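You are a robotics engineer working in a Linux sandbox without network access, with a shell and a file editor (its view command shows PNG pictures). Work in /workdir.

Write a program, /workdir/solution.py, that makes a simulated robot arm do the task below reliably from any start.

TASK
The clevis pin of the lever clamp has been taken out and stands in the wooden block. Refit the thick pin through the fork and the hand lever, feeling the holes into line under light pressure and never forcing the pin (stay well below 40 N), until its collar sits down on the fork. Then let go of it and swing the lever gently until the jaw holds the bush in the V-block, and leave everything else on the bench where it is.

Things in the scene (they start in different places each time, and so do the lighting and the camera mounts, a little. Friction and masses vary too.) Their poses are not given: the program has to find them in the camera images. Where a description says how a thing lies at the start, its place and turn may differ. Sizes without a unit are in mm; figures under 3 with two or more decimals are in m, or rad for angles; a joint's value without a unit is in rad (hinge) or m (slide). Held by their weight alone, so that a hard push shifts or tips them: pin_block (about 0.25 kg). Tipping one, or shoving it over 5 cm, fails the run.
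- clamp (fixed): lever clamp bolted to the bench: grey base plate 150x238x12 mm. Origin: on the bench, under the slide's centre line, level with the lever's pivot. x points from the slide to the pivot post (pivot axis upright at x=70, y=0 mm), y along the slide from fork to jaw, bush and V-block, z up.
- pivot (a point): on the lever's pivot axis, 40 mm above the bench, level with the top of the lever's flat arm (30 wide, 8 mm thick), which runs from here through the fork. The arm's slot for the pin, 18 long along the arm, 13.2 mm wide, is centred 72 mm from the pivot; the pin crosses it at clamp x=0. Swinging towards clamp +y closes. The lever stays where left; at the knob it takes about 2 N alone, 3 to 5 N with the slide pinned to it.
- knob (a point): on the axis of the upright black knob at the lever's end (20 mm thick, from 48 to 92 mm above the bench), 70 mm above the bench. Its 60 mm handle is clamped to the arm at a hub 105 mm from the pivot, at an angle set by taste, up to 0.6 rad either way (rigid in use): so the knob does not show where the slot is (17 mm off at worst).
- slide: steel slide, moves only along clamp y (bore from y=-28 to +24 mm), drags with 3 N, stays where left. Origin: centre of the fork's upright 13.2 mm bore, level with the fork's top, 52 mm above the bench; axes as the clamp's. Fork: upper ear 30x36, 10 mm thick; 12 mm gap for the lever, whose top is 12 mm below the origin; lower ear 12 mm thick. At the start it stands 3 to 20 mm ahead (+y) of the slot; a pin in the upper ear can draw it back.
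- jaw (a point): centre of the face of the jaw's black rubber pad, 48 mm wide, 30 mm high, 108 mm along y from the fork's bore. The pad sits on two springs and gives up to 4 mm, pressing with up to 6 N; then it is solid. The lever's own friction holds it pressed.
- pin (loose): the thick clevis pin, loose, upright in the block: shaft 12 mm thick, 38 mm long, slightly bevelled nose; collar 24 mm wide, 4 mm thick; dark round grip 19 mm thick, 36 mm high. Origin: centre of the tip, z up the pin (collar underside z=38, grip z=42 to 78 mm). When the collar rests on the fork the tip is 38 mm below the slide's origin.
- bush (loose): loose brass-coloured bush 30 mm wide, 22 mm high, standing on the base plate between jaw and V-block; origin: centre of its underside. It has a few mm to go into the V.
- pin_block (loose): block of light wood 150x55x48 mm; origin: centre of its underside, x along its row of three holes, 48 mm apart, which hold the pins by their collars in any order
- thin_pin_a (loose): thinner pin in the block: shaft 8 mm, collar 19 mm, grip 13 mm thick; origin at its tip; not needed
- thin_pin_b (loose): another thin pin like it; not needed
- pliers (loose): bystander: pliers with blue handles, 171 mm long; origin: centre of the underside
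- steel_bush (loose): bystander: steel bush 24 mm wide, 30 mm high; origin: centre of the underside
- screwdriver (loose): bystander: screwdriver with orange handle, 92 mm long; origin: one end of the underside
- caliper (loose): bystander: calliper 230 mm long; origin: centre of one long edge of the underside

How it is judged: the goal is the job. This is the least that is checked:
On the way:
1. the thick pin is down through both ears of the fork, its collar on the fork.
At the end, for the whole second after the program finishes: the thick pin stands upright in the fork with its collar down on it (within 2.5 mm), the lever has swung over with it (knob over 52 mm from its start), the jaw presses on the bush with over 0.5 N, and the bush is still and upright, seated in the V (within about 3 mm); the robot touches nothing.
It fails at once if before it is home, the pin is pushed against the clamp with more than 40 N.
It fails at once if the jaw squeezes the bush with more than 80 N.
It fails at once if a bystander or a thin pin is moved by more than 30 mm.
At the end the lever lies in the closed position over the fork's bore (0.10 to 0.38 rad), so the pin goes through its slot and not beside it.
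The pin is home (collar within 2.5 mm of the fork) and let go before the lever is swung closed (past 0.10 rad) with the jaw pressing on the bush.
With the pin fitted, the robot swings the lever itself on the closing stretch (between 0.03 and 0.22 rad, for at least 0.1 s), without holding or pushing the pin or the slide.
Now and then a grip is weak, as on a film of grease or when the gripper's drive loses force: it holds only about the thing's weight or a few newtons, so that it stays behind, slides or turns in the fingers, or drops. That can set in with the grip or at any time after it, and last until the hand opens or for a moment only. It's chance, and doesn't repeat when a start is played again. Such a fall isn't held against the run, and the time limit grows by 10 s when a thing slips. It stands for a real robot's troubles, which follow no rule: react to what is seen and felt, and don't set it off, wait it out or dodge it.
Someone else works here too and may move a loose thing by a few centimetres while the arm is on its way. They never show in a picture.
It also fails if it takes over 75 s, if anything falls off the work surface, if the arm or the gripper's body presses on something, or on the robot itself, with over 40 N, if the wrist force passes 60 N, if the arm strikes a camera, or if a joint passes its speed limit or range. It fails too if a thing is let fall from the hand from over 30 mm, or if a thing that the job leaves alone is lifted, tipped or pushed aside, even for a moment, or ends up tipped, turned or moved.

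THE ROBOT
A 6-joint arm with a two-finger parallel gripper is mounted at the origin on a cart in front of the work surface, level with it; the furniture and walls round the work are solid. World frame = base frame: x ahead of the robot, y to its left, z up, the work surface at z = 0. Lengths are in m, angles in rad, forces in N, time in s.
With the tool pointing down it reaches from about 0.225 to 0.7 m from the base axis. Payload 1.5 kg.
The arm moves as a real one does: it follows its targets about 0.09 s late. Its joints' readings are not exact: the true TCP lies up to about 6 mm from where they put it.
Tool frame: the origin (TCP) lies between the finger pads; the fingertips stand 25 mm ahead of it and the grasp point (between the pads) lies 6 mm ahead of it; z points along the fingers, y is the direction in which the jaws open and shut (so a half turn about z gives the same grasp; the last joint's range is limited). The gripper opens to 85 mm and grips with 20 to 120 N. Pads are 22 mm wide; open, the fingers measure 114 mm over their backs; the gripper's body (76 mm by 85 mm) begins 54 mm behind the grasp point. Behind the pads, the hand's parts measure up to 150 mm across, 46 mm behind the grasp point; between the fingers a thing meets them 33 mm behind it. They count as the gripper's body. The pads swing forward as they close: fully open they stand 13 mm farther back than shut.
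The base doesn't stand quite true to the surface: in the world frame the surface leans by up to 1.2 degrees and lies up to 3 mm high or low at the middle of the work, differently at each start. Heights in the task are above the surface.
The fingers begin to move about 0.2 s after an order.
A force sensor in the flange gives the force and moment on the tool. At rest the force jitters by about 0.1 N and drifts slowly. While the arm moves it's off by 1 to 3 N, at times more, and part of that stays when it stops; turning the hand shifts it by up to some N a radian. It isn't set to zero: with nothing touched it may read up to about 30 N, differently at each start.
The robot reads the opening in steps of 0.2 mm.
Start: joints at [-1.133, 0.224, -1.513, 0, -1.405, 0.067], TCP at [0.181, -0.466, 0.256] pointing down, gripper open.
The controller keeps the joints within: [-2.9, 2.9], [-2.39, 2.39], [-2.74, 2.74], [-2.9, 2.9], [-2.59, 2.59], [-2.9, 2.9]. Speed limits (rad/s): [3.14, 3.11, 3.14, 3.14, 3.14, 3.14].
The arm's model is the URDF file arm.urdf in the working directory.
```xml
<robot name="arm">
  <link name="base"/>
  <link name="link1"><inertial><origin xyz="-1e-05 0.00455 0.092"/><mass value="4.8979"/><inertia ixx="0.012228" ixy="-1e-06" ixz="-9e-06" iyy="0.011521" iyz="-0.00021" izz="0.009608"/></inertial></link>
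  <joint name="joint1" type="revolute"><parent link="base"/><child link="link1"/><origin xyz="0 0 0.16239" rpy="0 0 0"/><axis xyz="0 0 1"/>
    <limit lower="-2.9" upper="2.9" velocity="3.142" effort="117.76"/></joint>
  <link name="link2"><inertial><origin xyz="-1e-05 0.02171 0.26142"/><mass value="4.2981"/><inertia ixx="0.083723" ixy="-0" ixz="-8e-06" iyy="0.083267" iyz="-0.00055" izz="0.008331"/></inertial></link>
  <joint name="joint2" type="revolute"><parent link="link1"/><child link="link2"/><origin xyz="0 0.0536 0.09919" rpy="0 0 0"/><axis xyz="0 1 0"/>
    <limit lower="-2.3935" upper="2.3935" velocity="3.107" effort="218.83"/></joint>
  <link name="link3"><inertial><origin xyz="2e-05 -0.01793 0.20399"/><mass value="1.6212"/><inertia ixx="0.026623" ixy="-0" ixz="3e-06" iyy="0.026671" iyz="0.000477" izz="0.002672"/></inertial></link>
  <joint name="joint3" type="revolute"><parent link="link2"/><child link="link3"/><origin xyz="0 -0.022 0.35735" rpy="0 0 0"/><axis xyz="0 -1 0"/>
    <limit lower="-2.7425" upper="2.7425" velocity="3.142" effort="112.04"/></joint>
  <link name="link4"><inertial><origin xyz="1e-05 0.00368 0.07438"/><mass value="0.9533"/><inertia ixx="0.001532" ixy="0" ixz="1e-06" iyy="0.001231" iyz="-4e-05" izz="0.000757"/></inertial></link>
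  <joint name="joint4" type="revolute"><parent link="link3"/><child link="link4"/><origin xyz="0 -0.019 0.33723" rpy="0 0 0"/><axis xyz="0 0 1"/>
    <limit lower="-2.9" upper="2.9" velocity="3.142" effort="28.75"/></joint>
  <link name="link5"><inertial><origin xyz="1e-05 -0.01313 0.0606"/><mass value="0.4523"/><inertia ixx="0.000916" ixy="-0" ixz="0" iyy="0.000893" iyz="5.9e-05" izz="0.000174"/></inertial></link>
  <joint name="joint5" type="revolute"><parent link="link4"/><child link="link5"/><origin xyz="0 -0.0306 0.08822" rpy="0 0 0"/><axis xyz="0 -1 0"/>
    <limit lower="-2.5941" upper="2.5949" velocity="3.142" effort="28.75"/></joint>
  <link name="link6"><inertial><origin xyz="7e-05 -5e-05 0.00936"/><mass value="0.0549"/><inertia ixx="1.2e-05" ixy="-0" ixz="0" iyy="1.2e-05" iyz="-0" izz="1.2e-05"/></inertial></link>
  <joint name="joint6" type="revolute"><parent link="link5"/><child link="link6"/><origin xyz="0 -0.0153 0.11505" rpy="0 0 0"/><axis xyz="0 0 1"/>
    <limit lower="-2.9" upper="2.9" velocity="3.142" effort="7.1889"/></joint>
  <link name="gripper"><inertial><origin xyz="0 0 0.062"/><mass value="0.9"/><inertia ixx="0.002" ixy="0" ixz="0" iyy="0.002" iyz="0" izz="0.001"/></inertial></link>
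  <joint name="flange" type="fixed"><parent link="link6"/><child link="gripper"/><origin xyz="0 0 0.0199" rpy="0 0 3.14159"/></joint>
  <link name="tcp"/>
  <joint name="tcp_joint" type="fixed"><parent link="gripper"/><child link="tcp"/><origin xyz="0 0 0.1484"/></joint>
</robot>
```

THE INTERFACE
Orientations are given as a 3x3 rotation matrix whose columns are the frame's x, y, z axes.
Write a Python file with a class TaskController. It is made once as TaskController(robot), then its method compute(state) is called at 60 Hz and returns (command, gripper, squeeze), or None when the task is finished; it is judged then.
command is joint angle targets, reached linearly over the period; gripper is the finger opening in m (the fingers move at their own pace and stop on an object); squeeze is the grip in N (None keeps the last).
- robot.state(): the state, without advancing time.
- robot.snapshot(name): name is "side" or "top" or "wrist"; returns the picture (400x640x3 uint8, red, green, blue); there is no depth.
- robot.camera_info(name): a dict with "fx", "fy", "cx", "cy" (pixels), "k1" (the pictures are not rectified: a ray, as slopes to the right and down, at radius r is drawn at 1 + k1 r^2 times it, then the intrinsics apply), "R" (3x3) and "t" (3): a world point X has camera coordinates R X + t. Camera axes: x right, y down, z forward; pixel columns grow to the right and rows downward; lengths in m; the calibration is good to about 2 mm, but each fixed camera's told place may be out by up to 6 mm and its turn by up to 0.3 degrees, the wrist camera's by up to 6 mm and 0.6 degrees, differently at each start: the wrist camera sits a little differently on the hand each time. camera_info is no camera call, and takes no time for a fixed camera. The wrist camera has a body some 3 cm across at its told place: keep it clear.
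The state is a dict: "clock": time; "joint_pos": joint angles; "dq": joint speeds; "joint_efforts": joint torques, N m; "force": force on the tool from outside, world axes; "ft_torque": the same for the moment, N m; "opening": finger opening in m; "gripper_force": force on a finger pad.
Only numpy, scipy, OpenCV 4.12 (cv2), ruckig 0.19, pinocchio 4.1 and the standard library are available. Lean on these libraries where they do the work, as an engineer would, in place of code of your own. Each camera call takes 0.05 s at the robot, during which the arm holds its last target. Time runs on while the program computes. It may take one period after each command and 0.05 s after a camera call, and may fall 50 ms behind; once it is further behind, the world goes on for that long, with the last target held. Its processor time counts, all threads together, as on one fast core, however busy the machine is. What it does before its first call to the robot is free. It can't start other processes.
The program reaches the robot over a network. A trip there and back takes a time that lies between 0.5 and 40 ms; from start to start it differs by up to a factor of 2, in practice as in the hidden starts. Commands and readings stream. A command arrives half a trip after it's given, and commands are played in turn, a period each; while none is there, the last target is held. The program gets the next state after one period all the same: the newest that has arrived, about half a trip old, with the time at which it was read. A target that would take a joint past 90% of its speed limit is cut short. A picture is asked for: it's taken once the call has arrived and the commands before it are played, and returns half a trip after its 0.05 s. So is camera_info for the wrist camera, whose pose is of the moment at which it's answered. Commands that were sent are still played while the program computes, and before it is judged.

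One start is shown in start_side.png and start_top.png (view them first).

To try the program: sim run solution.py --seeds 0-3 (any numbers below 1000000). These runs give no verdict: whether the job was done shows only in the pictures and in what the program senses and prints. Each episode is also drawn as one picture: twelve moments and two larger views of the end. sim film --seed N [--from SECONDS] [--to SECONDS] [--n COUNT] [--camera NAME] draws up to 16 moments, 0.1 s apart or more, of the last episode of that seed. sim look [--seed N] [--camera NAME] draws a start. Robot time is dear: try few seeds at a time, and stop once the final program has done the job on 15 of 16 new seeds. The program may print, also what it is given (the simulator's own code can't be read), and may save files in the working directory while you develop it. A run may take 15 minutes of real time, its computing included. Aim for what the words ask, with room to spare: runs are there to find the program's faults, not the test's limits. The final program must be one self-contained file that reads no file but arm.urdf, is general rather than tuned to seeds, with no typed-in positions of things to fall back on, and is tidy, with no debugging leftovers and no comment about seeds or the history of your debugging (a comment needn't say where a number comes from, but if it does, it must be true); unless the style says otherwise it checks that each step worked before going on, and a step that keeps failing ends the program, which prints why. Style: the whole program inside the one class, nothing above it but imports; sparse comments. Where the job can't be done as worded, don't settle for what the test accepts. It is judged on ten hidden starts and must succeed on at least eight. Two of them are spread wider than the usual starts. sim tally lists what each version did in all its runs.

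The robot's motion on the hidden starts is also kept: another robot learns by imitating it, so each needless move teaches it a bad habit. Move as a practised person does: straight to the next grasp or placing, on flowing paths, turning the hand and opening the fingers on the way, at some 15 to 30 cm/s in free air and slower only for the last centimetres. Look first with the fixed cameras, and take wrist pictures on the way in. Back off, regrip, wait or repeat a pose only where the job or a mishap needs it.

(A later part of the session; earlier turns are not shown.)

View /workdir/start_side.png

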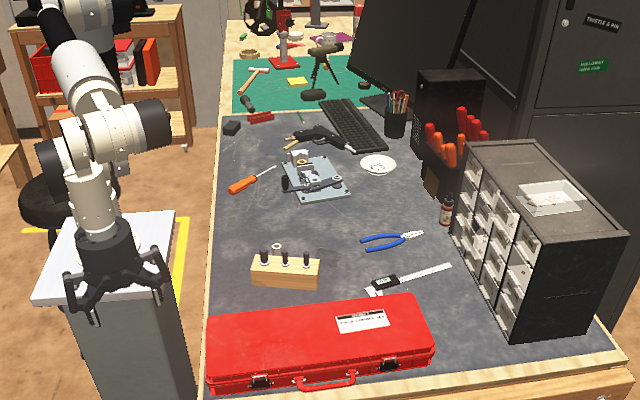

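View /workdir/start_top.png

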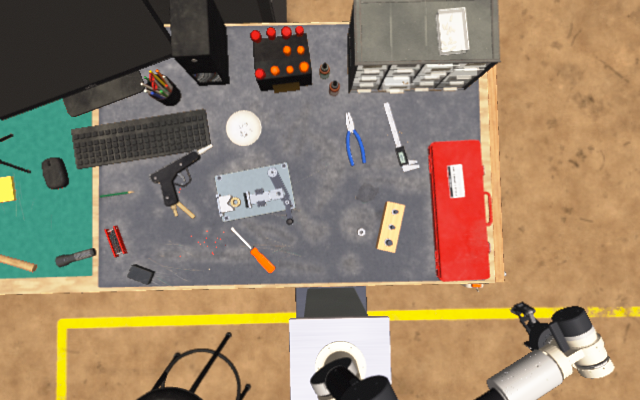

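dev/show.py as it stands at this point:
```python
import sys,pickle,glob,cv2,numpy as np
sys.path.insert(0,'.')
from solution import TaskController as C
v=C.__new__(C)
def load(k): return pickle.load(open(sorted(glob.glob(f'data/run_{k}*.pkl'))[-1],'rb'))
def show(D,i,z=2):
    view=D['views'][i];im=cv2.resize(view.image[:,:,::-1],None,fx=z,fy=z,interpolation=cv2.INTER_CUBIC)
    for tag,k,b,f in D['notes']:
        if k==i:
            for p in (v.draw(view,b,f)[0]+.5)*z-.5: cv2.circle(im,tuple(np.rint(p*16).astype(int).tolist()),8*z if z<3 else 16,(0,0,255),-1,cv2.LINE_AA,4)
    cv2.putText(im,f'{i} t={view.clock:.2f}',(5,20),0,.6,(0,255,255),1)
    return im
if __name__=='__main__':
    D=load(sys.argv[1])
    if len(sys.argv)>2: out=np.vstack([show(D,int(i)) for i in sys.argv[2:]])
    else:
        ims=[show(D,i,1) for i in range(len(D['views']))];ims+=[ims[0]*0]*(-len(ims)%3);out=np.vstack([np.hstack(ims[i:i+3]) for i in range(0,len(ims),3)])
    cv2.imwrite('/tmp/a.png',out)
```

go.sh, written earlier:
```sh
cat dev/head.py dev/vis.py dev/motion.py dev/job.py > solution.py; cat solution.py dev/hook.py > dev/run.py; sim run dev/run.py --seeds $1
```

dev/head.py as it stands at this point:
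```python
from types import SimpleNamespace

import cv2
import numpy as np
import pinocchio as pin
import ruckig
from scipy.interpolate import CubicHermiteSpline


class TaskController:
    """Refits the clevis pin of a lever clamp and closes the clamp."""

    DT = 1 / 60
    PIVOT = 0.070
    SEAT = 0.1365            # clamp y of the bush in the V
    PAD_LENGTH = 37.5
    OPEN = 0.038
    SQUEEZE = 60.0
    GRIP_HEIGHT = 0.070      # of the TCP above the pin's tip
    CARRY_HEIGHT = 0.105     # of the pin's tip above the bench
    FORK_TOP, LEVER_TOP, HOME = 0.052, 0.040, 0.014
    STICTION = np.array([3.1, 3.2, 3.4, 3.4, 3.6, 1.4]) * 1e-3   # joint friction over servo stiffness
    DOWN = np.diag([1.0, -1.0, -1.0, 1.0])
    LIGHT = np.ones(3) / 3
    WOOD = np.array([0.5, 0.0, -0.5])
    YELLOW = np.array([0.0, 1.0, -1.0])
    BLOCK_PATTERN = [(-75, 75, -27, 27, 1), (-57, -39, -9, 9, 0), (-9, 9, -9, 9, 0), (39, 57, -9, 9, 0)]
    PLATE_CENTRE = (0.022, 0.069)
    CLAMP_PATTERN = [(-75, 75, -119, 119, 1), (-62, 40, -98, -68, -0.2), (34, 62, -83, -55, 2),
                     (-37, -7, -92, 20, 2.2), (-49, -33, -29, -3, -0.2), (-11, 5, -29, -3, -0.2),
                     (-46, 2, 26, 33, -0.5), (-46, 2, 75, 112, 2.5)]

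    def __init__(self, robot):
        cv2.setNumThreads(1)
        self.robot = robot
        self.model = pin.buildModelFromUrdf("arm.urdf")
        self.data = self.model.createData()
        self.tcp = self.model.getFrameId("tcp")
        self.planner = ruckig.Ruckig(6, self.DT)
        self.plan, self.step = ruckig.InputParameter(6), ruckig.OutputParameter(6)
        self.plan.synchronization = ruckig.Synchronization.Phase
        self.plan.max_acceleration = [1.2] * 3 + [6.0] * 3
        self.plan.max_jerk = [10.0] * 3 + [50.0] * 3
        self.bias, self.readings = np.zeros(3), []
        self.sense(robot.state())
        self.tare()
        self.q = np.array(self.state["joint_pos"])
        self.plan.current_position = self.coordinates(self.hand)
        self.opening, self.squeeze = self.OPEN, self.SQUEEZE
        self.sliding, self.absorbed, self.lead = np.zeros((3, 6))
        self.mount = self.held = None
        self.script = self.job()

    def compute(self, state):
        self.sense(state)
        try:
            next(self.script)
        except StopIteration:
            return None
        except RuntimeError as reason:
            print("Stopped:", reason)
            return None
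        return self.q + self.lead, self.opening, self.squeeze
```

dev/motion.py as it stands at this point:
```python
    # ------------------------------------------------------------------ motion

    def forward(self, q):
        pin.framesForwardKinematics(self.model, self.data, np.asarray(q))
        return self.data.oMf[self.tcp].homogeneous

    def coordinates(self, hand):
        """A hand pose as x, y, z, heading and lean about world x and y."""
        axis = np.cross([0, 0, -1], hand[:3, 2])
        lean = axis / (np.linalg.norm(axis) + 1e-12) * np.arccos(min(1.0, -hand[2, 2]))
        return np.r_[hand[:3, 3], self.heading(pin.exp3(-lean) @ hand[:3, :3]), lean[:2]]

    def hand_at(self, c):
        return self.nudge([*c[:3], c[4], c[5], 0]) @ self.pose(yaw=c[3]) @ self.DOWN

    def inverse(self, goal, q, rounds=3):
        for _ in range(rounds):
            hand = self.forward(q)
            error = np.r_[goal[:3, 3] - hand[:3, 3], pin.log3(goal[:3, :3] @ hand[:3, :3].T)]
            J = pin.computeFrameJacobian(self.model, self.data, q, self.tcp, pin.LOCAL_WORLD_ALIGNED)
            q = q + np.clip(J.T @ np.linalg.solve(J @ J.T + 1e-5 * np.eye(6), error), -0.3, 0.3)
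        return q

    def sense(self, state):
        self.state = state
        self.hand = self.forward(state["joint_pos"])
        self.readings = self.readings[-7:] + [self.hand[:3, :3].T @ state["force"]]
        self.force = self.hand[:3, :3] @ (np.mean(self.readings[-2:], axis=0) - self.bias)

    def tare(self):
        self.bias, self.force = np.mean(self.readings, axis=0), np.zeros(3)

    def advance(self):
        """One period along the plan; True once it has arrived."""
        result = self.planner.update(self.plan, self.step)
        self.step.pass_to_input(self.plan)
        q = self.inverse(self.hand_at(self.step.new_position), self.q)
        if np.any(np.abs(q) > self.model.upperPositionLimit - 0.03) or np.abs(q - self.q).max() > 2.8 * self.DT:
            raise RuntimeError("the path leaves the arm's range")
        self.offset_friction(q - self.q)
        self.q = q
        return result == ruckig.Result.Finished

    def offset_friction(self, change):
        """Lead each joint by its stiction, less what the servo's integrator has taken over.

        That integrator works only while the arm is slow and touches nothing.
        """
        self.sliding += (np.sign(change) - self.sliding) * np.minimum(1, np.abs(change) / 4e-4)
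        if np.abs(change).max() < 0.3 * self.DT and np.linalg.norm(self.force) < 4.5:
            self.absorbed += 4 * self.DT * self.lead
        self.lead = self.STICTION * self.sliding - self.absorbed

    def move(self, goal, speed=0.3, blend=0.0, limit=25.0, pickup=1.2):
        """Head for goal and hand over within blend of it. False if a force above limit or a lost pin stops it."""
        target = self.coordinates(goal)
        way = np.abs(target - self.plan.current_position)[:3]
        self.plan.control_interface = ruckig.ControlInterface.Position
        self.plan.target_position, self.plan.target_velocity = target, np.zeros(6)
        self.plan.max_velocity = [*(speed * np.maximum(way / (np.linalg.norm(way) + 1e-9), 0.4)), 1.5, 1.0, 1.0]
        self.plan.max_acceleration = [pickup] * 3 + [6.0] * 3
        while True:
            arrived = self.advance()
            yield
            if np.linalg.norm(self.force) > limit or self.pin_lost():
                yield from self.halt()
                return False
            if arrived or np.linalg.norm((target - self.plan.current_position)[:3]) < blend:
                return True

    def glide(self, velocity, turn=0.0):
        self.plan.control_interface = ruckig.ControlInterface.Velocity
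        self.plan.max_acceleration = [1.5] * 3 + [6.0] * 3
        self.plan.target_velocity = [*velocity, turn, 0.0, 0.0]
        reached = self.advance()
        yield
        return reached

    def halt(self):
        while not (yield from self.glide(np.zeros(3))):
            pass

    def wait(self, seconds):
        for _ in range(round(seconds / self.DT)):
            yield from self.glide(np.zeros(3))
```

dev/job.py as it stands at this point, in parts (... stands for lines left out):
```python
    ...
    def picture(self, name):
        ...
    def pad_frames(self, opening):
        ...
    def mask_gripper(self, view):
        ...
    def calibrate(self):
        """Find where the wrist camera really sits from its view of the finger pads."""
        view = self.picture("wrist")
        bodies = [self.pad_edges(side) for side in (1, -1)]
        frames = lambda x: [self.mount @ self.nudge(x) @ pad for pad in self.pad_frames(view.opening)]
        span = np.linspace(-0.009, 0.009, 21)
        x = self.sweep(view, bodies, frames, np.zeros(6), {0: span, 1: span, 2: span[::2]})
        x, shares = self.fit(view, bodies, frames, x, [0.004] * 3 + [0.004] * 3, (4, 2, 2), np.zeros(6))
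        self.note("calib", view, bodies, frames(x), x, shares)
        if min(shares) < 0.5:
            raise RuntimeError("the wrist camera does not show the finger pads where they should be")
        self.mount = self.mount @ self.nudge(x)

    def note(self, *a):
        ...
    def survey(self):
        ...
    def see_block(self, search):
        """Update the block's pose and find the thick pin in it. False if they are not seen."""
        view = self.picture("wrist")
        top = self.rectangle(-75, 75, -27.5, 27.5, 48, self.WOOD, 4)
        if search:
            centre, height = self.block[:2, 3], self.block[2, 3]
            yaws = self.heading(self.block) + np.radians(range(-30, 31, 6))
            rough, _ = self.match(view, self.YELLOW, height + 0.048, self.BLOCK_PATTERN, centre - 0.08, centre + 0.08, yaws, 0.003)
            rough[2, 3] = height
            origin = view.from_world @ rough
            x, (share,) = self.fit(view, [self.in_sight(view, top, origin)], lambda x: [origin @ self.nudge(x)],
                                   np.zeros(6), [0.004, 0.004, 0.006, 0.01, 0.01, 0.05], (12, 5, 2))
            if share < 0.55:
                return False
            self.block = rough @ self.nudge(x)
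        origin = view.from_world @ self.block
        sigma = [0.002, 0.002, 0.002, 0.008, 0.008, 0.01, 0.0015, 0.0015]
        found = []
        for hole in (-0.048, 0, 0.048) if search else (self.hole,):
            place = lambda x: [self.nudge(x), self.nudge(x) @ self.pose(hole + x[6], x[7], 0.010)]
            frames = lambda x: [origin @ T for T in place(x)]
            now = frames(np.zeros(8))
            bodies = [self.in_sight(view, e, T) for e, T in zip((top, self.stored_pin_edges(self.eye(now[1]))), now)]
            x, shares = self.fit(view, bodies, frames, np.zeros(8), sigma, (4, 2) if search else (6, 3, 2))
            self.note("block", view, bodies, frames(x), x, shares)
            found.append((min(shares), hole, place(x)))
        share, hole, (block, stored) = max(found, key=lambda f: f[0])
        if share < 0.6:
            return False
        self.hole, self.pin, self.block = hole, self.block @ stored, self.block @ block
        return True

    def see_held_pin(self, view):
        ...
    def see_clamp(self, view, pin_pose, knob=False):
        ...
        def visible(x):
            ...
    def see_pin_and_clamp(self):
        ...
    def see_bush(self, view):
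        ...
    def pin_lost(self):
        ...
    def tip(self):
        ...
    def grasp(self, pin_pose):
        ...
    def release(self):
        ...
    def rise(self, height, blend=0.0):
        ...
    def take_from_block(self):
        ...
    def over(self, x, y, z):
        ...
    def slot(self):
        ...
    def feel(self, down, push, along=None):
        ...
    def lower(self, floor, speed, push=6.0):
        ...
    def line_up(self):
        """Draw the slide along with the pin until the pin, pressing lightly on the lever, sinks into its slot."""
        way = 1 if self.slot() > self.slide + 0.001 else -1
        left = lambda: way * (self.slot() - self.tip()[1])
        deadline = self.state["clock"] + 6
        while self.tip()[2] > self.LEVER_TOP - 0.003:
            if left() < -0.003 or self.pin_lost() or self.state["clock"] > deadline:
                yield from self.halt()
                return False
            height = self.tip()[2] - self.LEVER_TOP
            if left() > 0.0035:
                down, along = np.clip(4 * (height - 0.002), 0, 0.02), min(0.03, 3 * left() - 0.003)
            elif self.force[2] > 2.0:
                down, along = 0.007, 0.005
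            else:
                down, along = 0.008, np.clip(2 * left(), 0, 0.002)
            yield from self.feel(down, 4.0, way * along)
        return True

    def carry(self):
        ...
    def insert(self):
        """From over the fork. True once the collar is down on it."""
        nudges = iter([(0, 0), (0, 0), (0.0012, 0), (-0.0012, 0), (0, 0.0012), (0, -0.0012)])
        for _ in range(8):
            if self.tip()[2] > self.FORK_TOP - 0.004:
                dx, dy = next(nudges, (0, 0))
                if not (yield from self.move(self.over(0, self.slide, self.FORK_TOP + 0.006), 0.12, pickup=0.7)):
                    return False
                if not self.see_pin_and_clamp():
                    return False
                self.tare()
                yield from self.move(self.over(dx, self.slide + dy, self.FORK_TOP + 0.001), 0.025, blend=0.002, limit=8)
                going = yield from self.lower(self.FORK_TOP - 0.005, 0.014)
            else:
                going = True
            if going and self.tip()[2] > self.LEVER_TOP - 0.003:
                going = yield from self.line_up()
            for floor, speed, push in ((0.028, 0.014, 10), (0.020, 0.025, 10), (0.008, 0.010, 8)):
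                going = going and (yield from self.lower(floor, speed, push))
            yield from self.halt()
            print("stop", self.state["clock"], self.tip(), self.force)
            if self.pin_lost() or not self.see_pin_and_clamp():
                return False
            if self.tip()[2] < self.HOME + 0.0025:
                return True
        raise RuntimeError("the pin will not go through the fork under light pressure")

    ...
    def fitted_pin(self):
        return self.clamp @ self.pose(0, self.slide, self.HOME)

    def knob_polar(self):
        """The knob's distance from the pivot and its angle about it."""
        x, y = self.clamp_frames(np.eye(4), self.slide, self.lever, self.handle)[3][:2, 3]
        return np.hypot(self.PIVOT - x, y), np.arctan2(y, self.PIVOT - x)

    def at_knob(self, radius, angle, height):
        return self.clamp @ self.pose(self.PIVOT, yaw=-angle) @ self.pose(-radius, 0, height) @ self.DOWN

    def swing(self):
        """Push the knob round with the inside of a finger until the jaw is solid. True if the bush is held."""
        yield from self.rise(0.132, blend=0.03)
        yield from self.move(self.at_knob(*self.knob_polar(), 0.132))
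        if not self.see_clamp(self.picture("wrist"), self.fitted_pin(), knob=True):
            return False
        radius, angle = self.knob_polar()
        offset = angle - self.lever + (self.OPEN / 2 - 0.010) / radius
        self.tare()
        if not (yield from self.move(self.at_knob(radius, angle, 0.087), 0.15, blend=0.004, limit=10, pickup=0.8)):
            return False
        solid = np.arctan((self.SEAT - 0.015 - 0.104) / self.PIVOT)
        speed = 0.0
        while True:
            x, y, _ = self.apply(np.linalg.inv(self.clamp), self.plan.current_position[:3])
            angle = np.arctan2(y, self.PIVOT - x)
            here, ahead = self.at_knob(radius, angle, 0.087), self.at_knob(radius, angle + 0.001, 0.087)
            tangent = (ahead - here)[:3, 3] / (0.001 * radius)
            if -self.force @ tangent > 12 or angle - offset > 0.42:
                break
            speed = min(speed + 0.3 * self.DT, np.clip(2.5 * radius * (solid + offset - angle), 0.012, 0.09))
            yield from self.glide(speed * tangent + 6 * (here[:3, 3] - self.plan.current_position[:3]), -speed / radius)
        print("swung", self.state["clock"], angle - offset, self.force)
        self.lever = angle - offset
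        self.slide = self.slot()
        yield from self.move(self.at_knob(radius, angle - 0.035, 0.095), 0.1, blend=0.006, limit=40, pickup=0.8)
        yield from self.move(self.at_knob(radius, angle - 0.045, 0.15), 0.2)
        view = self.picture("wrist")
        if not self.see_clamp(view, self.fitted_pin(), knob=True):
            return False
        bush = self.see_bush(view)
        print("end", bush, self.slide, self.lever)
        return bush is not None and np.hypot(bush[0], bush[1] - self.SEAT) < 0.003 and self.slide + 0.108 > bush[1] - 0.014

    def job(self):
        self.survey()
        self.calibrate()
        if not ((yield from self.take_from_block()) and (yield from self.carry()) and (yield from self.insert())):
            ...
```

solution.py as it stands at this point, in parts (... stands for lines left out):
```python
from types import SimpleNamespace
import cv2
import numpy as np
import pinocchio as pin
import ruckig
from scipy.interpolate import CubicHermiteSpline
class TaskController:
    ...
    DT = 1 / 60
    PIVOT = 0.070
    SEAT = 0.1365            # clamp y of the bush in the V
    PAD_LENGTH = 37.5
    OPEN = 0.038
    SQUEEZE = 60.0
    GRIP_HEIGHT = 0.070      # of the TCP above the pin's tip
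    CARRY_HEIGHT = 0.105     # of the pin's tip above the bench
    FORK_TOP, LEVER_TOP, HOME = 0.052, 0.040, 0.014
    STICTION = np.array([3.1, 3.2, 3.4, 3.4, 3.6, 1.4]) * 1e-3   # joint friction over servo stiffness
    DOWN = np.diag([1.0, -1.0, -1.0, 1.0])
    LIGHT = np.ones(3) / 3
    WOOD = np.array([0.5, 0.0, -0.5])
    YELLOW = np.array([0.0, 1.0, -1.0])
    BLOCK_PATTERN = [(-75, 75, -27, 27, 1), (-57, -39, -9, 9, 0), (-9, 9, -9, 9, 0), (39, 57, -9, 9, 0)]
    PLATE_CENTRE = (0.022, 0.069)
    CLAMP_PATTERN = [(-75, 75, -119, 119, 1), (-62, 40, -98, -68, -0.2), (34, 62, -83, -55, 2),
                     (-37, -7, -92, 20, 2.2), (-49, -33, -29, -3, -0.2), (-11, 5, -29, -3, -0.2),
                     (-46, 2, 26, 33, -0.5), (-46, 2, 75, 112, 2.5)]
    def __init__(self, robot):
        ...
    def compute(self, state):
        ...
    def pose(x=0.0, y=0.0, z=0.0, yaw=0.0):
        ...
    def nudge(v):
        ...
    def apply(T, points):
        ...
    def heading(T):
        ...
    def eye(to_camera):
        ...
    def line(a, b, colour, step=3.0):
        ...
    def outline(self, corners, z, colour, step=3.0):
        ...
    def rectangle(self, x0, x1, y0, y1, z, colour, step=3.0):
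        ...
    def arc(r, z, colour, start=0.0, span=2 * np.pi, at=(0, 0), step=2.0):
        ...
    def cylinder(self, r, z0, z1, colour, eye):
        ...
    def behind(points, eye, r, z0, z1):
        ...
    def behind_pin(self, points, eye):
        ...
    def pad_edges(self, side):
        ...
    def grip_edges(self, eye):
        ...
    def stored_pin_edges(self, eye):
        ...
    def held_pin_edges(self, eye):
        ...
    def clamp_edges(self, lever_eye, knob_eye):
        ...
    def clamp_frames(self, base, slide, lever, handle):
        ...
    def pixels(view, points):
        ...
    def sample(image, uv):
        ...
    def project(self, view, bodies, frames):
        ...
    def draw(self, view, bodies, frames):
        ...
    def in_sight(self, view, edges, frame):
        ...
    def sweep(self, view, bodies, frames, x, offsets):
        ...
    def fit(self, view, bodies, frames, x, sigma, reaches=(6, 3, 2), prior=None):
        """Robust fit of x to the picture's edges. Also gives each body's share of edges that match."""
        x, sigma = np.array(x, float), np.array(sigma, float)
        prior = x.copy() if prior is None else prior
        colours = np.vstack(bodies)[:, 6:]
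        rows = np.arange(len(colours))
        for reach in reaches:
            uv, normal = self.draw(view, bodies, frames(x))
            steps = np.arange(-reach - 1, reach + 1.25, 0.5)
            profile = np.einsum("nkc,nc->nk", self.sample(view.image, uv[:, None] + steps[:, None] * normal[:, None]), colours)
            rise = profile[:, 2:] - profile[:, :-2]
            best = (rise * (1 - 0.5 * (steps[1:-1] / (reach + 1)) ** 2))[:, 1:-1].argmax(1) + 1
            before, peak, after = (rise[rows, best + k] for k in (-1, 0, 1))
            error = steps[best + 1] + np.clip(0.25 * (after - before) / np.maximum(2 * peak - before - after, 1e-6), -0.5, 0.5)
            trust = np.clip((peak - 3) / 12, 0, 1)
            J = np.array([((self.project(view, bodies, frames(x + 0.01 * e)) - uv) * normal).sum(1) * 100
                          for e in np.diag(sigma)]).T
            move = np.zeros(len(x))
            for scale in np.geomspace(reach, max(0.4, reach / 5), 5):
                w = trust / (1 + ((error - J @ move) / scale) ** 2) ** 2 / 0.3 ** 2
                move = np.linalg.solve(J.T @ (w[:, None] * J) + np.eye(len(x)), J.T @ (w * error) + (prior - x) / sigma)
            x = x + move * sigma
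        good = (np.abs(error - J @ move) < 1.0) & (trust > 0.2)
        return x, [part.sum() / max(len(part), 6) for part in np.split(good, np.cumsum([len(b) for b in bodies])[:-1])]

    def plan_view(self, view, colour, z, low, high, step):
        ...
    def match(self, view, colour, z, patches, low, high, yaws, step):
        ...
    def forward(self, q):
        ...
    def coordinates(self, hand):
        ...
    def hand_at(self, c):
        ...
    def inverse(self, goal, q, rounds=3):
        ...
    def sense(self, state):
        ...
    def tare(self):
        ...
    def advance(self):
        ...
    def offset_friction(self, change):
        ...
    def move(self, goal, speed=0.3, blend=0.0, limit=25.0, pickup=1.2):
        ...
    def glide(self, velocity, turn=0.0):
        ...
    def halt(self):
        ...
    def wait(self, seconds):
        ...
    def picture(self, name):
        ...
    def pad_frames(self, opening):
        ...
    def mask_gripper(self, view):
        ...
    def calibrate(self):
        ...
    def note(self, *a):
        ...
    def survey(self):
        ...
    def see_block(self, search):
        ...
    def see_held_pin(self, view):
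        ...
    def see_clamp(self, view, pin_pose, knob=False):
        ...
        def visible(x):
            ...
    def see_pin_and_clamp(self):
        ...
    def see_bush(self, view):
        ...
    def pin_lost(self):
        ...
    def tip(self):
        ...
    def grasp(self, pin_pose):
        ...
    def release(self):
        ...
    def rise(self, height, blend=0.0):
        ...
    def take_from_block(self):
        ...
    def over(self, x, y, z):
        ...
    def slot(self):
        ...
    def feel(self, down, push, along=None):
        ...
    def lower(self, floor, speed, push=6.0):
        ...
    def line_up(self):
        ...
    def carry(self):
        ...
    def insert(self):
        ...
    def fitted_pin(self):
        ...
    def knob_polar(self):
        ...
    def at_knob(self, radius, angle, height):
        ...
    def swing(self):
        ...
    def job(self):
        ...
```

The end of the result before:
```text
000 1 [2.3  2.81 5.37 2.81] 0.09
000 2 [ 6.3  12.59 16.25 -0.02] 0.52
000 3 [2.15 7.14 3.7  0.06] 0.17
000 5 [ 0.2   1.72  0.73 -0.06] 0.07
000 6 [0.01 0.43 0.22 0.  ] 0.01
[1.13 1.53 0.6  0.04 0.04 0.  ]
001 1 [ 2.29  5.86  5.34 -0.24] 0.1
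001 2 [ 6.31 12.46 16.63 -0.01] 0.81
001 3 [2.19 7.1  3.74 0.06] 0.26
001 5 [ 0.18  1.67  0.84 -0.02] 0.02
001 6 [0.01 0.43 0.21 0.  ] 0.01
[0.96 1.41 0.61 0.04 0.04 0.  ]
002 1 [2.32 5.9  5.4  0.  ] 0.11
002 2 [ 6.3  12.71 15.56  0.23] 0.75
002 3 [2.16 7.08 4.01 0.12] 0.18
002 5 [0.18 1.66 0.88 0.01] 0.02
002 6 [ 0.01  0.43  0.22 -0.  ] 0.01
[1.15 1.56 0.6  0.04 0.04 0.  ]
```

```bash
cd /workdir; python3 - <<'E'
def sub(f,*pairs):
    s=open(f).read()
    for a,b in zip(pairs[::2],pairs[1::2]):
        assert a in s,a
        s=s.replace(a,b)
    open(f,'w').write(s)
sub('dev/head.py',"np.array([3.1, 3.2, 3.4, 3.4, 3.6, 1.4]) * 1e-3   # joint friction over servo stiffness","""np.array([3.2, 3.5, 4.0, 3.7, 3.7, 1.4]) * 1e-3   # joint friction over servo stiffness
    INERTIA = np.array([2.0, 2.3, 1.7, 0.5, 0.5, 0.0]) * 1e-3    # joint inertia over servo stiffness""",
"self.sliding, self.absorbed, self.lead = np.zeros((3, 6))","self.rate, self.sliding, self.absorbed, self.lead = np.zeros((4, 6))")
s=open('dev/motion.py').read();a=s.index("    def offset_friction");b=s.index("    def move")
s=s[:a]+'''    def feed_forward(self, rate):
        """Lead each joint by its friction and inertia, less what the servo's integrator has taken over.

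        That integrator works only while the arm is slow and touches nothing.
        """
        self.sliding += (np.sign(rate) - self.sliding) * np.minimum(1, np.abs(rate) * self.DT / 4e-4)
        friction = self.STICTION * self.sliding - self.absorbed
        if np.abs(rate).max() < 0.3 and np.linalg.norm(self.force) < 4.5:
            self.absorbed += 4 * self.DT * self.lead
        self.lead += 0.35 * (friction + self.INERTIA * (rate - self.rate) / self.DT - self.lead)
        self.rate = rate

'''+s[b:]
open('dev/motion.py','w').write(s)
sub('dev/motion.py',"self.offset_friction(q - self.q)","self.feed_forward((q - self.q) / self.DT)",
"self.readings[-7:] + [self.hand[:3, :3].T @ state[\"force\"]]","self.readings[-5:] + [np.array(state[\"force\"])]",
"self.hand[:3, :3] @ (np.mean(self.readings[-2:], axis=0) - self.bias)","np.mean(self.readings[-2:], axis=0) - self.bias",
"            arrived = self.advance()\n","            self.bias = self.bias + self.force * self.DT / 0.35   # the sensor's offset shifts as the hand turns\n            arrived = self.advance()\n",
"def glide(self, velocity, turn=0.0)","def glide(self, velocity)","[*velocity, turn, 0.0, 0.0]","[*velocity, 0.0, 0.0, 0.0]")
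s=open('dev/job.py').read();a=s.index("    def at_knob");b=s.index("        view = self.picture(\"wrist\")\n        if not self.see_clamp(view, self.fitted")
s=s[:a]+'''    def swing(self):
        """Push the knob round with the inside of a finger until the jaw is solid. True if the bush is held."""
        radius, angle = self.knob_polar()
        facing = self.pose(yaw=self.lever - angle - 0.05)

        def at_knob(angle, height):
            knob = self.pose(self.PIVOT - radius * np.cos(angle), radius * np.sin(angle), height)
            return self.clamp @ knob @ facing @ self.pose(y=0.004) @ self.DOWN

        yield from self.rise(0.132, blend=0.03)
        yield from self.move(at_knob(angle, 0.132))
        if not self.see_clamp(self.picture("wrist"), self.fitted_pin(), knob=True):
            return False
        radius, angle = self.knob_polar()
        offset = angle - self.lever + 0.005 / radius
        if not (yield from self.move(at_knob(angle, 0.087), 0.15, blend=0.001, limit=10, pickup=0.8)):
            return False
        self.tare()
        speed = 0.0
        while angle - offset < self.CLOSED + 0.15:
            here = at_knob(angle, 0.087)[:3, 3]
            tangent = (at_knob(angle + 0.001, 0.087)[:3, 3] - here) / (0.001 * radius)
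            if -self.force @ tangent > 11:
                break
            speed = min(speed + 0.3 * self.DT, np.clip(2.5 * radius * (self.CLOSED + offset - angle), 0.012, 0.09))
            yield from self.glide(speed * tangent + 5 * (here - self.plan.current_position[:3]))
            angle += speed * self.DT / radius
        print("swung", self.state["clock"], angle - offset, self.force)
        self.lever = angle - offset
        self.slide = self.slot()
        yield from self.move(at_knob(angle - 0.04, 0.090), 0.1, blend=0.003, limit=40, pickup=0.8)
        yield from self.move(at_knob(angle - 0.055, 0.15), 0.2)
'''+s[b:]
open('dev/job.py','w').write(s)
sub('dev/head.py',"    PAD_LENGTH","    CLOSED = 0.265           # lever angle at which the jaw's pad turns solid\n    PAD_LENGTH")
sub('dev/job.py','''self.HOME + 0.0025:
                return True
''','''self.HOME + 0.004:
                return True
            yield from self.move(self.over(0, self.slide, self.tip()[2] + 0.003), 0.02)
''',"height - 0.002","height - 0.0035")
E
sh dev/go.sh 2-7 | grep -v "block \[\|peaks xx\|drawn"
```

```text
seed 2: ran (16.38 s, 0.05 s of it while the program computed)
  peaks (forces smoothed over 0.04 s; joint_speed as a share of its limit): {'wrist_N': 12.72, 'joint_speed': 0.37}
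  printed:
    survey 0.8857962489128113 0.964795708656311 [-0.0797 -0.0669  0.075 ] [0.5869 0.0213 0.    ] -0.24956266608683825 [ 0.5692 -0.1568  0.    ]
      0.00 calib [-4.6  1.3  0.9 -4.2 -5.   3.8] [0.95 0.97]
      5.33 held [-0.2  0.1  1.   0.3] [1.   0.38]
      5.33 clamp [   2.1   -2.6    0.9   25.9  -12.3    9.8   -4.2 -308.     0. ] [0.98 0.95 0.93]
      5.91 held [-0.  -0.  -0.1  0.8] [1.   0.38]
      5.91 clamp [  -0.1   -0.2    0.3   -1.4   -1.5    1.4   -4.3 -309.7 -306.1] [0.89 0.9  0.9 ]
    stop 9.8667 [ 0.0004 -0.0219  0.0165] [-2.7271 -0.0137 12.8104]
      9.87 held [-0.1 -0.  -0.2  2.3] [0.97 0.15]
      9.87 clamp [  -0.6   -0.4   -0.4    0.3  -10.1   -0.   -21.6 -307.8 -306.1] [0.61 1.   1.  ]
      11.16 clamp [   1.3    0.5    2.5   -2.    -3.2    1.4  -21.  -298.8 -270.8] [0.73 1.   1.   0.95]
    swung 14.2333 0.30208238106053614 [-8.6583 -8.0939  2.0878]
      15.00 clamp [   0.7    1.5   -0.4    1.6    1.4   -1.1   17.3  264.6 -267.3] [0.92 1.   1.   0.97]
      15.00 bush [-0.7  0.2] 0.62
    end [-0.0007  0.1367] 0.0173144243105064 0.2646473988472118
    RESULT True
    saved run_006_2178
seed 3: ran (16.36 s, 0.05 s of it while the program computed)
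  peaks (forces smoothed over 0.04 s; joint_speed as a share of its limit): {'wrist_N': 17.59, 'joint_speed': 0.28}
  printed:
    survey 0.8804755806922913 0.9603387713432312 [-0.0907 -0.0326  0.075 ] [0.5074 0.1095 0.    ] 0.051047274306704 [ 0.5589 -0.1646  0.    ]
      0.00 calib [ 0.2  0.8 -2.3  4.  -6.2 -1.5] [0.93 0.9 ]
      5.53 held [ 0.4  0.1 -2.8  2.9] [1.   0.38]
      5.53 clamp [   6.9    5.1   -1.8   13.9  -34.1    2.4   -7.5 -296.8    0. ] [0.88 0.94 0.98]
      6.10 held [-0.2 -0.1 -0.6  3.1] [1.  0.5]
      6.10 clamp [   0.1   -0.2    0.4   -0.1    0.3    1.4   -7.6 -295.5  265.7] [0.85 0.95 0.9 ]
    stop 9.8333 [ 0.0001 -0.0203  0.017 ] [-2.6197 -1.1014 18.3136]
      9.83 held [-0.4 -0.  -0.6  5. ] [1.   0.31]
      9.83 clamp [  -0.5   -0.4   -0.2    1.2   -6.9    0.   -19.9 -291.4  265.7] [0.62 1.   0.98]
      11.14 clamp [   1.4    1.1    2.     1.2   -3.5    0.6  -32.5 -286.5  284.9] [0.85 0.56 1.   0.97]
    swung 14.2083 0.3038242014259375 [-8.0176 -9.0472  2.0185]
      14.97 clamp [  0.5   0.8  -0.4  -1.2  -1.4  -1.   17.4 264.7 288.8] [0.88 1.   1.   0.95]
      14.97 bush [-0.4  0.1] 0.83
    end [-0.0004  0.1366] 0.0173609283722187 0.2646660446097992
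    RESULT True
    saved run_004_2175
seed 4: ran (16.35 s, 0.12 s of it while the program computed)
  peaks (forces smoothed over 0.04 s; joint_speed as a share of its limit): {'wrist_N': 12.45, 'joint_speed': 0.32}
  printed:
    survey 0.8762550354003906 0.9524350166320801 [-0.0868 -0.0197  0.075 ] [0.5427 0.0452 0.    ] -0.2566409894326098 [ 0.5673 -0.1155  0.    ]
      0.00 calib [ 1.   0.6  4.8  2.7 -4.3 -4.9] [0.97 0.95]
      5.31 held [-0.2  0.   0.1  0.6] [1.   0.54]
      5.31 clamp [  11.5   -2.5   -1.6    3.4   -2.1   12.6   -4.7 -284.8    0. ] [0.92 0.99 1.  ]
      5.92 held [-0.  -0.  -0.1 -0.6] [1.   0.54]
      5.92 clamp [  -0.3   -0.2   -0.2   -0.    -1.5    0.1   -4.8 -288.4  458. ] [0.89 0.97 1.  ]
    stop 9.8667 [ 0.0004 -0.0198  0.0158] [-1.733  -1.8358 11.7951]
      9.87 held [-0.2 -0.  -0.4  2.9] [1.   0.35]
      9.87 clamp [  -0.3   -0.4   -0.7   -8.1   -4.8   -1.4  -19.9 -293.6  458. ] [0.73 1.   0.9 ]
      11.17 clamp [   1.     1.5    2.     2.6   -0.3    2.   -31.7 -285.6  450.1] [0.83 0.62 1.   0.97]
    swung 14.1667 0.30058310026730106 [-10.1991  -5.6053   3.2676]
      14.92 clamp [  0.4   0.5  -0.6   1.6   0.7  -0.2  17.3 263.7 454.3] [0.94 0.97 1.   0.92]
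      14.92 bush [-0.3  0.5] 0.65
    end [-0.0003  0.137 ] 0.017276977335805015 0.26370210731356974
    RESULT True
    saved run_003_2177
seed 5: ran (16.47 s)
  peaks (forces smoothed over 0.04 s; joint_speed as a share of its limit): {'wrist_N': 15.11, 'joint_speed': 0.38}
  printed:
    survey 0.8714101314544678 0.9850388765335083 [-0.0682 -0.0746  0.075 ] [0.5377 0.0713 0.    ] -0.1362513012561953 [ 0.5114 -0.1253  0.    ]
      0.00 calib [ 3.9  2.   2.8 -2.3 -4.   3.7] [0.97 0.88]
      5.40 held [-0.   0.1  0.5 -3.5] [1.   0.42]
      5.40 clamp [   7.1    0.     1.1   26.9  -13.7   13.4   -2.2 -309.     0. ] [0.9  0.98 0.93]
      5.92 held [-0.  -0.  -0.1 -2.3] [1.   0.54]
      5.92 clamp [  -0.3   -0.2   -0.4    0.6    1.3    0.9   -2.3 -312.1 -532.4] [0.9 1.  0.9]
    stop 9.9833 [ 0.0003 -0.0222  0.0169] [-3.7592 -0.7451 15.0058]
      9.98 held [-0.2  0.  -0.2  1.7] [1.   0.31]
      9.98 clamp [  -0.5   -0.6   -0.4   -9.8   -4.5   -2.6  -22.1 -312.4 -532.4] [0.75 1.   0.9 ]
      11.26 clamp [   1.     0.2    2.3    1.7   -2.1    3.6  -21.3 -301.2 -546.4] [0.77 1.   1.   0.92]
    swung 14.3167 0.3035141602683732 [ -5.1866 -10.189    3.1098]
      15.08 clamp [   0.6    1.7   -0.4    2.4    0.3   -1.5   17.1  262.5 -537.9] [0.89 1.   1.   0.95]
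      15.08 bush [-0.4  0.8] 0.52
    end [-0.0004  0.1373] 0.017100023256882438 0.2625071351147879
    RESULT True
    saved run_005_2180
seed 6: ran (16.52 s)
  peaks (forces smoothed over 0.04 s; joint_speed as a share of its limit): {'wrist_N': 15.26, 'joint_speed': 0.27}
  printed:
    survey 0.8889634609222412 0.9355778694152832 [-0.0892 -0.0298  0.075 ] [0.5322 0.0707 0.    ] -0.07252799690925273 [ 0.5611 -0.2005  0.    ]
      0.00 calib [-0.3  2.4 -4.1  3.5 -6.3 -4.4] [0.93 0.98]
      5.71 held [ 0.2  0.1  1.  -3.9] [1.  0.5]
      5.71 clamp [   6.9    1.5   -1.1   10.9   -1.     2.1   -7.4 -262.8    0. ] [0.95 0.95 0.96]
      6.24 held [ 0.  -0.   0.  -0.3] [1.  0.5]
      6.24 clamp [  -0.3   -0.1   -0.1   -0.1   -1.3   -0.3   -7.5 -266.2  219.3] [0.89 0.9  0.95]
    stop 9.9833 [ 0.0006 -0.0188  0.0173] [-2.5363 -0.79   15.9619]
      9.98 held [-0.2  0.  -0.2  2.2] [1.   0.31]
      9.98 clamp [  -0.5   -0.3   -0.1    1.3   -4.9    0.7  -18.4 -264.7  219.3] [0.61 1.   1.  ]
      11.30 clamp [   1.2    1.     2.2    0.7   -4.2    0.5  -18.3 -260.   218.4] [0.87 1.   1.   0.9 ]
    swung 14.375 0.3069212030621821 [-9.3212 -8.1362  1.6021]
      15.14 clamp [  0.5   0.8  -1.2  -1.6   2.2  -1.   17.3 265.2 220.6] [0.94 1.   1.   0.97]
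      15.14 bush [-0.4  0.4] 0.69
    end [-0.0004  0.1369] 0.017305524318231222 0.26519580130319115
    RESULT True
    saved run_008_2212
seed 7: ran (16.01 s)
  peaks (forces smoothed over 0.04 s; joint_speed as a share of its limit): {'wrist_N': 13.17, 'joint_speed': 0.25}
  printed:
    survey 0.8797306418418884 0.9555707573890686 [-0.0915 -0.0121  0.075 ] [0.523  0.1335 0.    ] -0.16064239648003775 [ 0.5469 -0.1583  0.    ]
      0.00 calib [-0.2 -1.2 -1.3 -1.7 -8.4 -6.4] [0.97 0.91]
      5.59 held [-0.2  0.  -0.1  1.6] [1.   0.38]
      5.59 clamp [   6.8    3.4    2.    28.2  -21.4    2.8   -5.2 -191.     0. ] [0.9  1.   0.98]
      6.09 held [-0.  -0.  -0.  -0.5] [1.   0.42]
      6.09 clamp [  -0.1   -0.2    0.    -0.1    0.1   -0.4   -5.4 -191.8  323.6] [0.89 0.97 0.98]
    stop 9.775 [ 0.0006 -0.013   0.0166] [-2.3088 -0.8331 13.7689]
      9.78 held [-0.2 -0.  -0.4  2.3] [1.   0.27]
      9.78 clamp [  -0.3   -0.3   -0.3   -0.7   -6.2    0.8  -13.  -193.6  323.6] [0.6  1.   0.93]
      11.07 clamp [   1.1    1.6    2.     1.7   -1.     0.2  -12.7 -186.5  360.1] [0.87 1.   1.   0.92]
    swung 13.8833 0.2981010936454344 [-8.3298 -7.9994  3.1954]
      14.63 clamp [  0.2   0.3  -1.1  -2.4   2.   -0.7  17.3 265.1 362.5] [0.93 1.   1.   1.  ]
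      14.63 bush [-0.3  0.5] 0.68
    end [-0.0003  0.137 ] 0.017346575934998693 0.2650894749046598
    RESULT True
    saved run_007_2215
6 run
```

```bash
cd /workdir; cat > dev/ba2.py <<'E'
import sys;sys.path.insert(0,'dev')
from show import *
np.set_printoptions(precision=2,suppress=True,linewidth=200)
Lt,Dk=v.LIGHT,-v.LIGHT
P0=dict(px0=-53,px1=97,py0=-50,py1=188,pz=10.5,sr=4,sz=46,vy=141,vx=18,vya=156,vz=52,gi=10.5,go=27.5,gy0=40,gy1=66,gz=33.5,fw=15,fy=-14,br=6.7,bz=51.5,lw=15,wr=13.8,wz=41.5,hr=6.2,hs=2.9,hz=53.6,kr=9.9,kz=88)
sig={k:1.5 for k in P0};sig.update(fw=.05,lw=.1,bz=.3)
K=list(P0)
def model(p,le,ke):
    from types import SimpleNamespace as NS
    p=NS(**dict(zip(K,p)))
    def ln(a,b,c,n):
        a,b=np.array(a,float),np.array(b,float);return v.line(a,b,c,np.linalg.norm(b-a)/n)
    def ol(cs,z,c,n): return np.vstack([ln((*a,z),(*b,z),c,n) for a,b in zip(cs,cs[1:])])
    def ar(r,z,c,n,s=0,sp=2*np.pi,at=(0,0)): return v.arc(r,z,c,s,sp,at,r*sp/n)
    rc=lambda a,b:ol([(a,p.gy0),(b,p.gy0),(b,p.gy1),(a,p.gy1),(a,p.gy0)],p.gz,Dk,7)
    f,b=(32 if s*le[1]>.015 else 40 for s in (1,-1))
    return [np.vstack(x) for x in ([ol([(p.px0,150),(p.px0,p.py0),(p.px1,p.py0),(p.px1,p.py1),(45,p.py1)],p.pz,Lt,16),ar(p.sr,p.sz,Dk,12,at=(70,0)),ol([(-24,p.vy),(-p.vx,p.vy),(-2,p.vya)],p.vz,Lt,5),ol([(2,p.vya),(p.vx,p.vy),(24,p.vy)],p.vz,Lt,5),rc(-p.go,-p.gi),rc(p.gi,p.go)],
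      [ol([(-p.fw,20),(-p.fw,p.fy),(p.fw,p.fy),(p.fw,20)],52,Lt,15),ar(p.br,p.bz,Dk,20)],
      [ln((-12,p.lw,f),(-48,p.lw,f),Dk,12),ln((-54,-p.lw,b),(-12,-p.lw,b),Dk,12),ar(p.wr,p.wz,Lt,14,np.pi-1,2),ar(p.hr,p.hz,Lt,18,at=(-105,0)),ar(p.hs,p.hz,Dk,9,at=(-105,0))])]
V=[]
for r in range(1,9):
    D=load(f'{r:03d}');B=None;seen=0
    for tag,i,b,f in D['notes']:
        if tag=='block': B=f[0]; Bw=np.linalg.inv(D['views'][i].from_world)@B; Bi=i
        if tag=='clamp' and seen<5:
            seen+=1;view=D['views'][i];view.image=view.image.astype('f4');Bs=np.linalg.inv(f[0])
            if seen==1: print(r,'block n',Bw[:2,2]*1e3,'clamp n',(np.linalg.inv(view.from_world)@f[0])[:2,2]*1e3)
            sl=(Bs@f[1])[1,3];lv=-v.heading(Bs@f[2])
            if r==1 and seen>3: continue
            V.append(dict(view=view,base=f[0],x=np.r_[np.zeros(6),sl,lv,0],le=v.eye(f[2]),old=v.project(view,b[:3],f[:3]),run=r,k=seen))
            if abs(sl-.07*np.tan(lv))>.004 and seen>3: V[-1]['x'][6]=.07*np.tan(lv)
    if r==2:
        pass
# the survey views of the first session as well
exec(open('dev/t1.py').read().split("v=V()")[1].split("def show")[0].replace('NS(','__import__("types").SimpleNamespace('))
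for i in (0,3,4,5,6):
    x=np.r_[np.zeros(6),-.0077,-.278,0];V.append(dict(view=mk(W[i]['im'],W[i]['cam']),base=C[i],x=x,le=v.eye(v.clamp_frames(C[i],*x[6:])[2]),old=None,run=0,k=i))
p=np.array([P0[k] for k in K],float);p0=p.copy();sg=np.array([sig[k] for k in K])
for it in range(7):
    H=np.diag(1/sg**2);g=(p0-p)/sg**2;keep=[];E=[]
    for w in V:
        view=w['view'];fr=lambda x:v.clamp_frames(w['base']@v.nudge(x),*x[6:]);x=w['x'];b=model(p,w['le'],0);uv,n=v.draw(view,b,fr(x))
        ok=(uv>4).all(1)&(uv<(636,396)).all(1)
        ok&=(np.linalg.norm(uv[:,None]-w['old'],axis=2).min(1)<9) if w['old'] is not None else (uv[:,1]<255)
        st=np.arange(-3,3.2,.25);pr=np.einsum('nkc,nc->nk',v.sample(view.image,uv[:,None]+st[:,None]*n[:,None]),np.vstack(b)[:,6:]);ri=pr[:,4:]-pr[:,:-4];k=ri[:,1:-1].argmax(1)+1;R=np.arange(len(k));a_,b_,c_=ri[R,k-1],ri[R,k],ri[R,k+1]
        e=st[k+2]+np.clip(.125*(c_-a_)/np.maximum(2*b_-a_-c_,1e-6),-.25,.25);wt=ok*np.clip((b_-3)/12,0,1)/(1+(e/(1 if it<3 else .5))**2)**2/.3**2
        Jx=np.array([((v.project(view,b,fr(x+1e-5*u))-uv)*n).sum(1)*1e5 for u in np.eye(9)[:8]]).T
        Jp=np.array([((v.project(view,model(p+.01*u,w['le'],0),fr(x))-uv)*n).sum(1)*100 for u in np.eye(len(K))]).T
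        A=np.linalg.inv(Jx.T@(wt[:,None]*Jx)+np.eye(8)*1e3);Bm=Jx.T@(wt[:,None]*Jp);gx=Jx.T@(wt*e)
        H+=Jp.T@(wt[:,None]*Jp)-Bm.T@A@Bm;g+=Jp.T@(wt*e)-Bm.T@A@gx;keep.append((A,Bm,gx));E+=list(abs(e[wt>1]))
    a=np.zeros(len(K));a[K.index('px1')]=1;a[K.index('px0')]=-1;H+=np.outer(a,a)*25;g+=a*25*(149.4-a@p)
    dp=np.linalg.solve(H,g);p+=dp
    for w,(A,Bm,gx) in zip(V,keep): w['x'][:8]+=A@(gx-Bm@dp)
    print(np.median(E))
print({k:(round(a,2),round(s,2)) for k,a,s in zip(K,p.tolist(),np.sqrt(np.diag(np.linalg.inv(H))).tolist())})
for w in V:
    T=np.linalg.inv(w['view'].from_world)@w['base']@v.nudge(w['x']);print(w['run'],w['k'],w['x'][:6]*1e3,v.apply(T,(0,0,.052))*1e3,T[:2,2]*1e3,w['x'][6:8]*1e3)
E
python3 dev/ba2.py
```

```text
1 block n [-9.94 -6.67] clamp n [-15.68 -19.87]
2 block n [10.2   2.56] clamp n [ 4.68 -2.4 ]
3 block n [6.52 7.46] clamp n [-2.84 -2.76]
4 block n [-29.31  -0.24] clamp n [-33.32 -15.64]
5 block n [ 7.41 -5.57] clamp n [-17.08 -24.86]
6 block n [-12.83  -9.75] clamp n [-18.21 -22.16]
7 block n [-11.78 -15.98] clamp n [-25.64 -24.49]
8 block n [24.96  1.92] clamp n [ -1.75 -10.82]
0.3126478185752387
0.19441140092400594
0.19010317761742013
0.18627632553709467
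0.1821758360601189
0.1801235323764437
0.17965387374461944
{'px0': (-52.41, 0.04), 'px1': (96.52, 0.04), 'py0': (-49.53, 0.04), 'py1': (187.61, 0.12), 'pz': (9.98, 0.12), 'sr': (3.95, 0.01), 'sz': (46.05, 0.13), 'vy': (140.83, 0.06), 'vx': (17.05, 0.03), 'vya': (155.82, 0.07), 'vz': (51.23, 0.11), 'gi': (10.19, 0.01), 'go': (27.82, 0.01), 'gy0': (39.74, 0.02), 'gy1': (66.4, 0.03), 'gz': (32.58, 0.06), 'fw': (15.05, 0.01), 'fy': (-14.04, 0.02), 'br': (6.62, 0.01), 'bz': (50.87, 0.06), 'lw': (15.02, 0.01), 'wr': (14.48, 0.01), 'wz': (41.17, 0.11), 'hr': (6.2, 0.01), 'hs': (2.95, 0.01), 'hz': (52.92, 0.08), 'kr': (9.9, 1.5), 'kz': (88.0, 1.5)}
1 1 [ 0.39 -0.2   1.93 -2.1   2.98  0.92] [530.45  62.59  56.43] [-12.84 -17.59] [  -7.37 -276.57]
1 2 [ 0.37 -0.26  1.92 -2.83  2.75  0.85] [530.07  62.48  56.54] [-14.37 -16.37] [  -7.52 -277.26]
1 3 [ 0.33 -0.16  2.39 -5.98 10.8  -0.34] [529.56  62.21  56.7 ] [-12.47 -15.74] [ -19.37 -278.01]
2 1 [ 0.3  -0.1   1.67 -1.63  1.39  0.56] [587.98  42.5   53.14] [ 5.58 -0.45] [  -7.84 -248.42]
2 2 [ 0.45 -0.27  2.23 -5.14  3.1   1.56] [587.56  42.23  53.04] [ 3.14 -1.33] [  -7.77 -249.88]
2 3 [ 0.34 -0.17  2.4  -1.82  8.96  0.92] [587.11  42.02  53.11] [ 4.66 -3.93] [ -17.67 -251.07]
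2 4 [-0.46 -0.24  2.02 -4.83  9.07 -0.29] [587.4   42.52  54.14] [ 2.1  -0.95] [ -17.79 -249.01]
2 5 [-0.62 -0.18  1.63 -0.73 10.7  -0.39] [588.24  43.86  54.42] [2.83 1.65] [ 17.52 263.25]
3 1 [ 0.34 -0.16  1.67 -2.63 -0.73  0.51] [553.24  39.61  56.79] [-2.91 -0.03] [  -4.51 -283.57]
3 2 [ 0.36 -0.21  1.89 -3.31  1.95  0.8 ] [552.96  39.43  56.79] [-1.57  0.34] [  -4.61 -283.39]
3 3 [ 0.26 -0.05  2.54  8.53  8.51  1.96] [552.54  39.15  56.69] [-0.75 -3.72] [ -19.17 -284.85]
3 4 [-0.46 -0.14  1.73 -0.69  9.8  -0.89] [553.27  40.77  57.88] [1.77 2.46] [ -19.44 -285.04]
3 5 [-0.43  0.03  1.14  3.18  9.29  0.18] [553.83  41.02  56.69] [ 0.59 -2.92] [ 17.69 266.78]
4 1 [ 0.4  -0.3   2.19 -3.27  3.17  0.71] [512.82 113.98  50.56] [-30.33 -12.21] [  -7.23 -289.16]
4 2 [ 0.34 -0.25  1.88 -2.46  2.66  0.39] [512.89 113.78  50.64] [-30.49 -12.93] [  -7.32 -286.6 ]
4 3 [ 0.28 -0.24  2.36 -5.34 10.27 -0.51] [512.4  113.48  50.89] [-29.87 -11.23] [ -19.64 -285.36]
4 4 [-0.33 -0.23  1.54  0.79  7.24  0.32] [512.74 114.24  52.14] [-35.97 -18.9 ] [ -19.44 -284.3 ]
4 5 [-0.5  -0.03  1.47 -3.25 10.58  0.84] [513.1  115.52  51.71] [-34.33 -13.56] [ 17.68 265.68]
5 1 [ 0.35 -0.23  1.79 -2.63 -0.14  1.08] [544.09  68.86  53.34] [-16.9  -22.23] [  -1.93 -304.37]
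5 2 [ 0.33 -0.25  1.92 -2.33  2.02  0.23] [543.88  68.6   53.1 ] [-13.59 -23.55] [  -1.95 -301.95]
5 3 [0.27 0.01 2.14 6.77 5.02 1.76] [543.2   68.39  52.96] [-15.   -22.73] [ -21.5  -308.49]
5 4 [-0.37  0.29  1.39  9.84  8.82 -1.84] [543.63  68.57  54.55] [-13.91 -27.69] [ -21.19 -300.63]
5 5 [-0.5  -0.03  1.45  6.64  8.23  0.01] [544.26  69.93  54.23] [-14.14 -26.84] [ 17.73 266.65]
6 1 [ 0.39 -0.22  1.73 -2.18  0.89  1.25] [587.71  16.81  52.21] [-16.83 -20.26] [  -3.99 -301.15]
6 2 [ 0.31 -0.18  1.73 -1.27  3.31  0.43] [587.55  16.71  52.5 ] [-15.88 -20.03] [  -3.85 -302.19]
6 3 [ 0.31 -0.14  2.12 -3.63 10.04 -0.34] [586.77  16.66  52.46] [-18.61 -17.23] [ -21.34 -304.07]
6 4 [-0.45  0.35  0.65 12.3  10.01  0.01] [587.18  16.77  53.47] [-25.   -30.03] [ -20.75 -295.48]
6 5 [-0.4   0.05  1.15  4.03  7.94  0.17] [588.26  18.05  53.66] [-24.07 -23.45] [ 17.78 267.5 ]
7 1 [ 0.31 -0.2   1.88 -2.26  3.3   0.39] [529.41 134.25  56.22] [-22.03 -22.78] [  -4.99 -189.35]
7 2 [ 0.35 -0.22  1.68 -1.82  2.24  0.74] [529.27 134.07  56.06] [-23.01 -22.97] [  -5.1  -186.23]
7 3 [ 0.32 -0.08  2.11 -3.39  7.96 -2.17] [528.86 134.06  56.14] [-23.14 -20.63] [ -12.79 -190.69]
7 4 [-0.59 -0.05  1.09 -1.39 11.02 -0.34] [529.37 135.44  57.15] [-21.64 -24.55] [ -12.64 -186.44]
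7 5 [-0.32  0.04  1.39  0.35  7.01  0.3 ] [529.82 135.82  56.41] [-23.53 -23.61] [ 17.74 266.92]
8 1 [ 0.3  -0.13  1.76 -1.9   1.61  0.41] [539.46  71.04  56.46] [-0.01 -9.04] [  -7.16 -261.18]
8 2 [ 0.32 -0.22  1.76 -1.98  2.65  0.37] [539.12  70.86  56.37] [-0.23 -8.79] [  -7.16 -259.16]
8 3 [ 0.3  -0.03  2.11 -3.29  8.52 -1.22] [538.66  70.74  56.64] [ 0.75 -8.88] [ -18.17 -263.05]
8 4 [-0.61 -0.24  1.16 -3.93 13.01 -2.09] [539.03  71.5   57.85] [ 1.02 -8.96] [ -18.23 -260.11]
8 5 [-0.4   0.03  1.5  -0.92  9.35  0.74] [539.72  72.44  57.04] [ -0.59 -10.3 ] [ 17.69 266.5 ]
0 0 [ 0.12 -0.73  2.4  11.23  2.29 -0.47] [525.61  58.72  59.16] [ -7.21 -29.4 ] [  -7.3  -273.02]
0 3 [-0.26 -0.02  1.05  7.07  0.08  0.77] [526.74  62.39  58.32] [-10.16 -29.27] [  -7.33 -274.87]
0 4 [-0.28 -0.2   1.25  4.55  0.41  1.06] [526.53  61.94  58.43] [ -9.36 -27.07] [  -7.35 -274.58]
0 5 [-1.23  0.46  2.19  0.86  6.3   0.04] [531.75  60.9   58.79] [ -2.14 -14.27] [  -7.7 -278. ]
0 6 [-0.51 -0.73  1.35 -1.52  0.09 -4.01] [527.07  66.85  59.57] [-21.52 -20.71] [  -7.4  -275.84]
```

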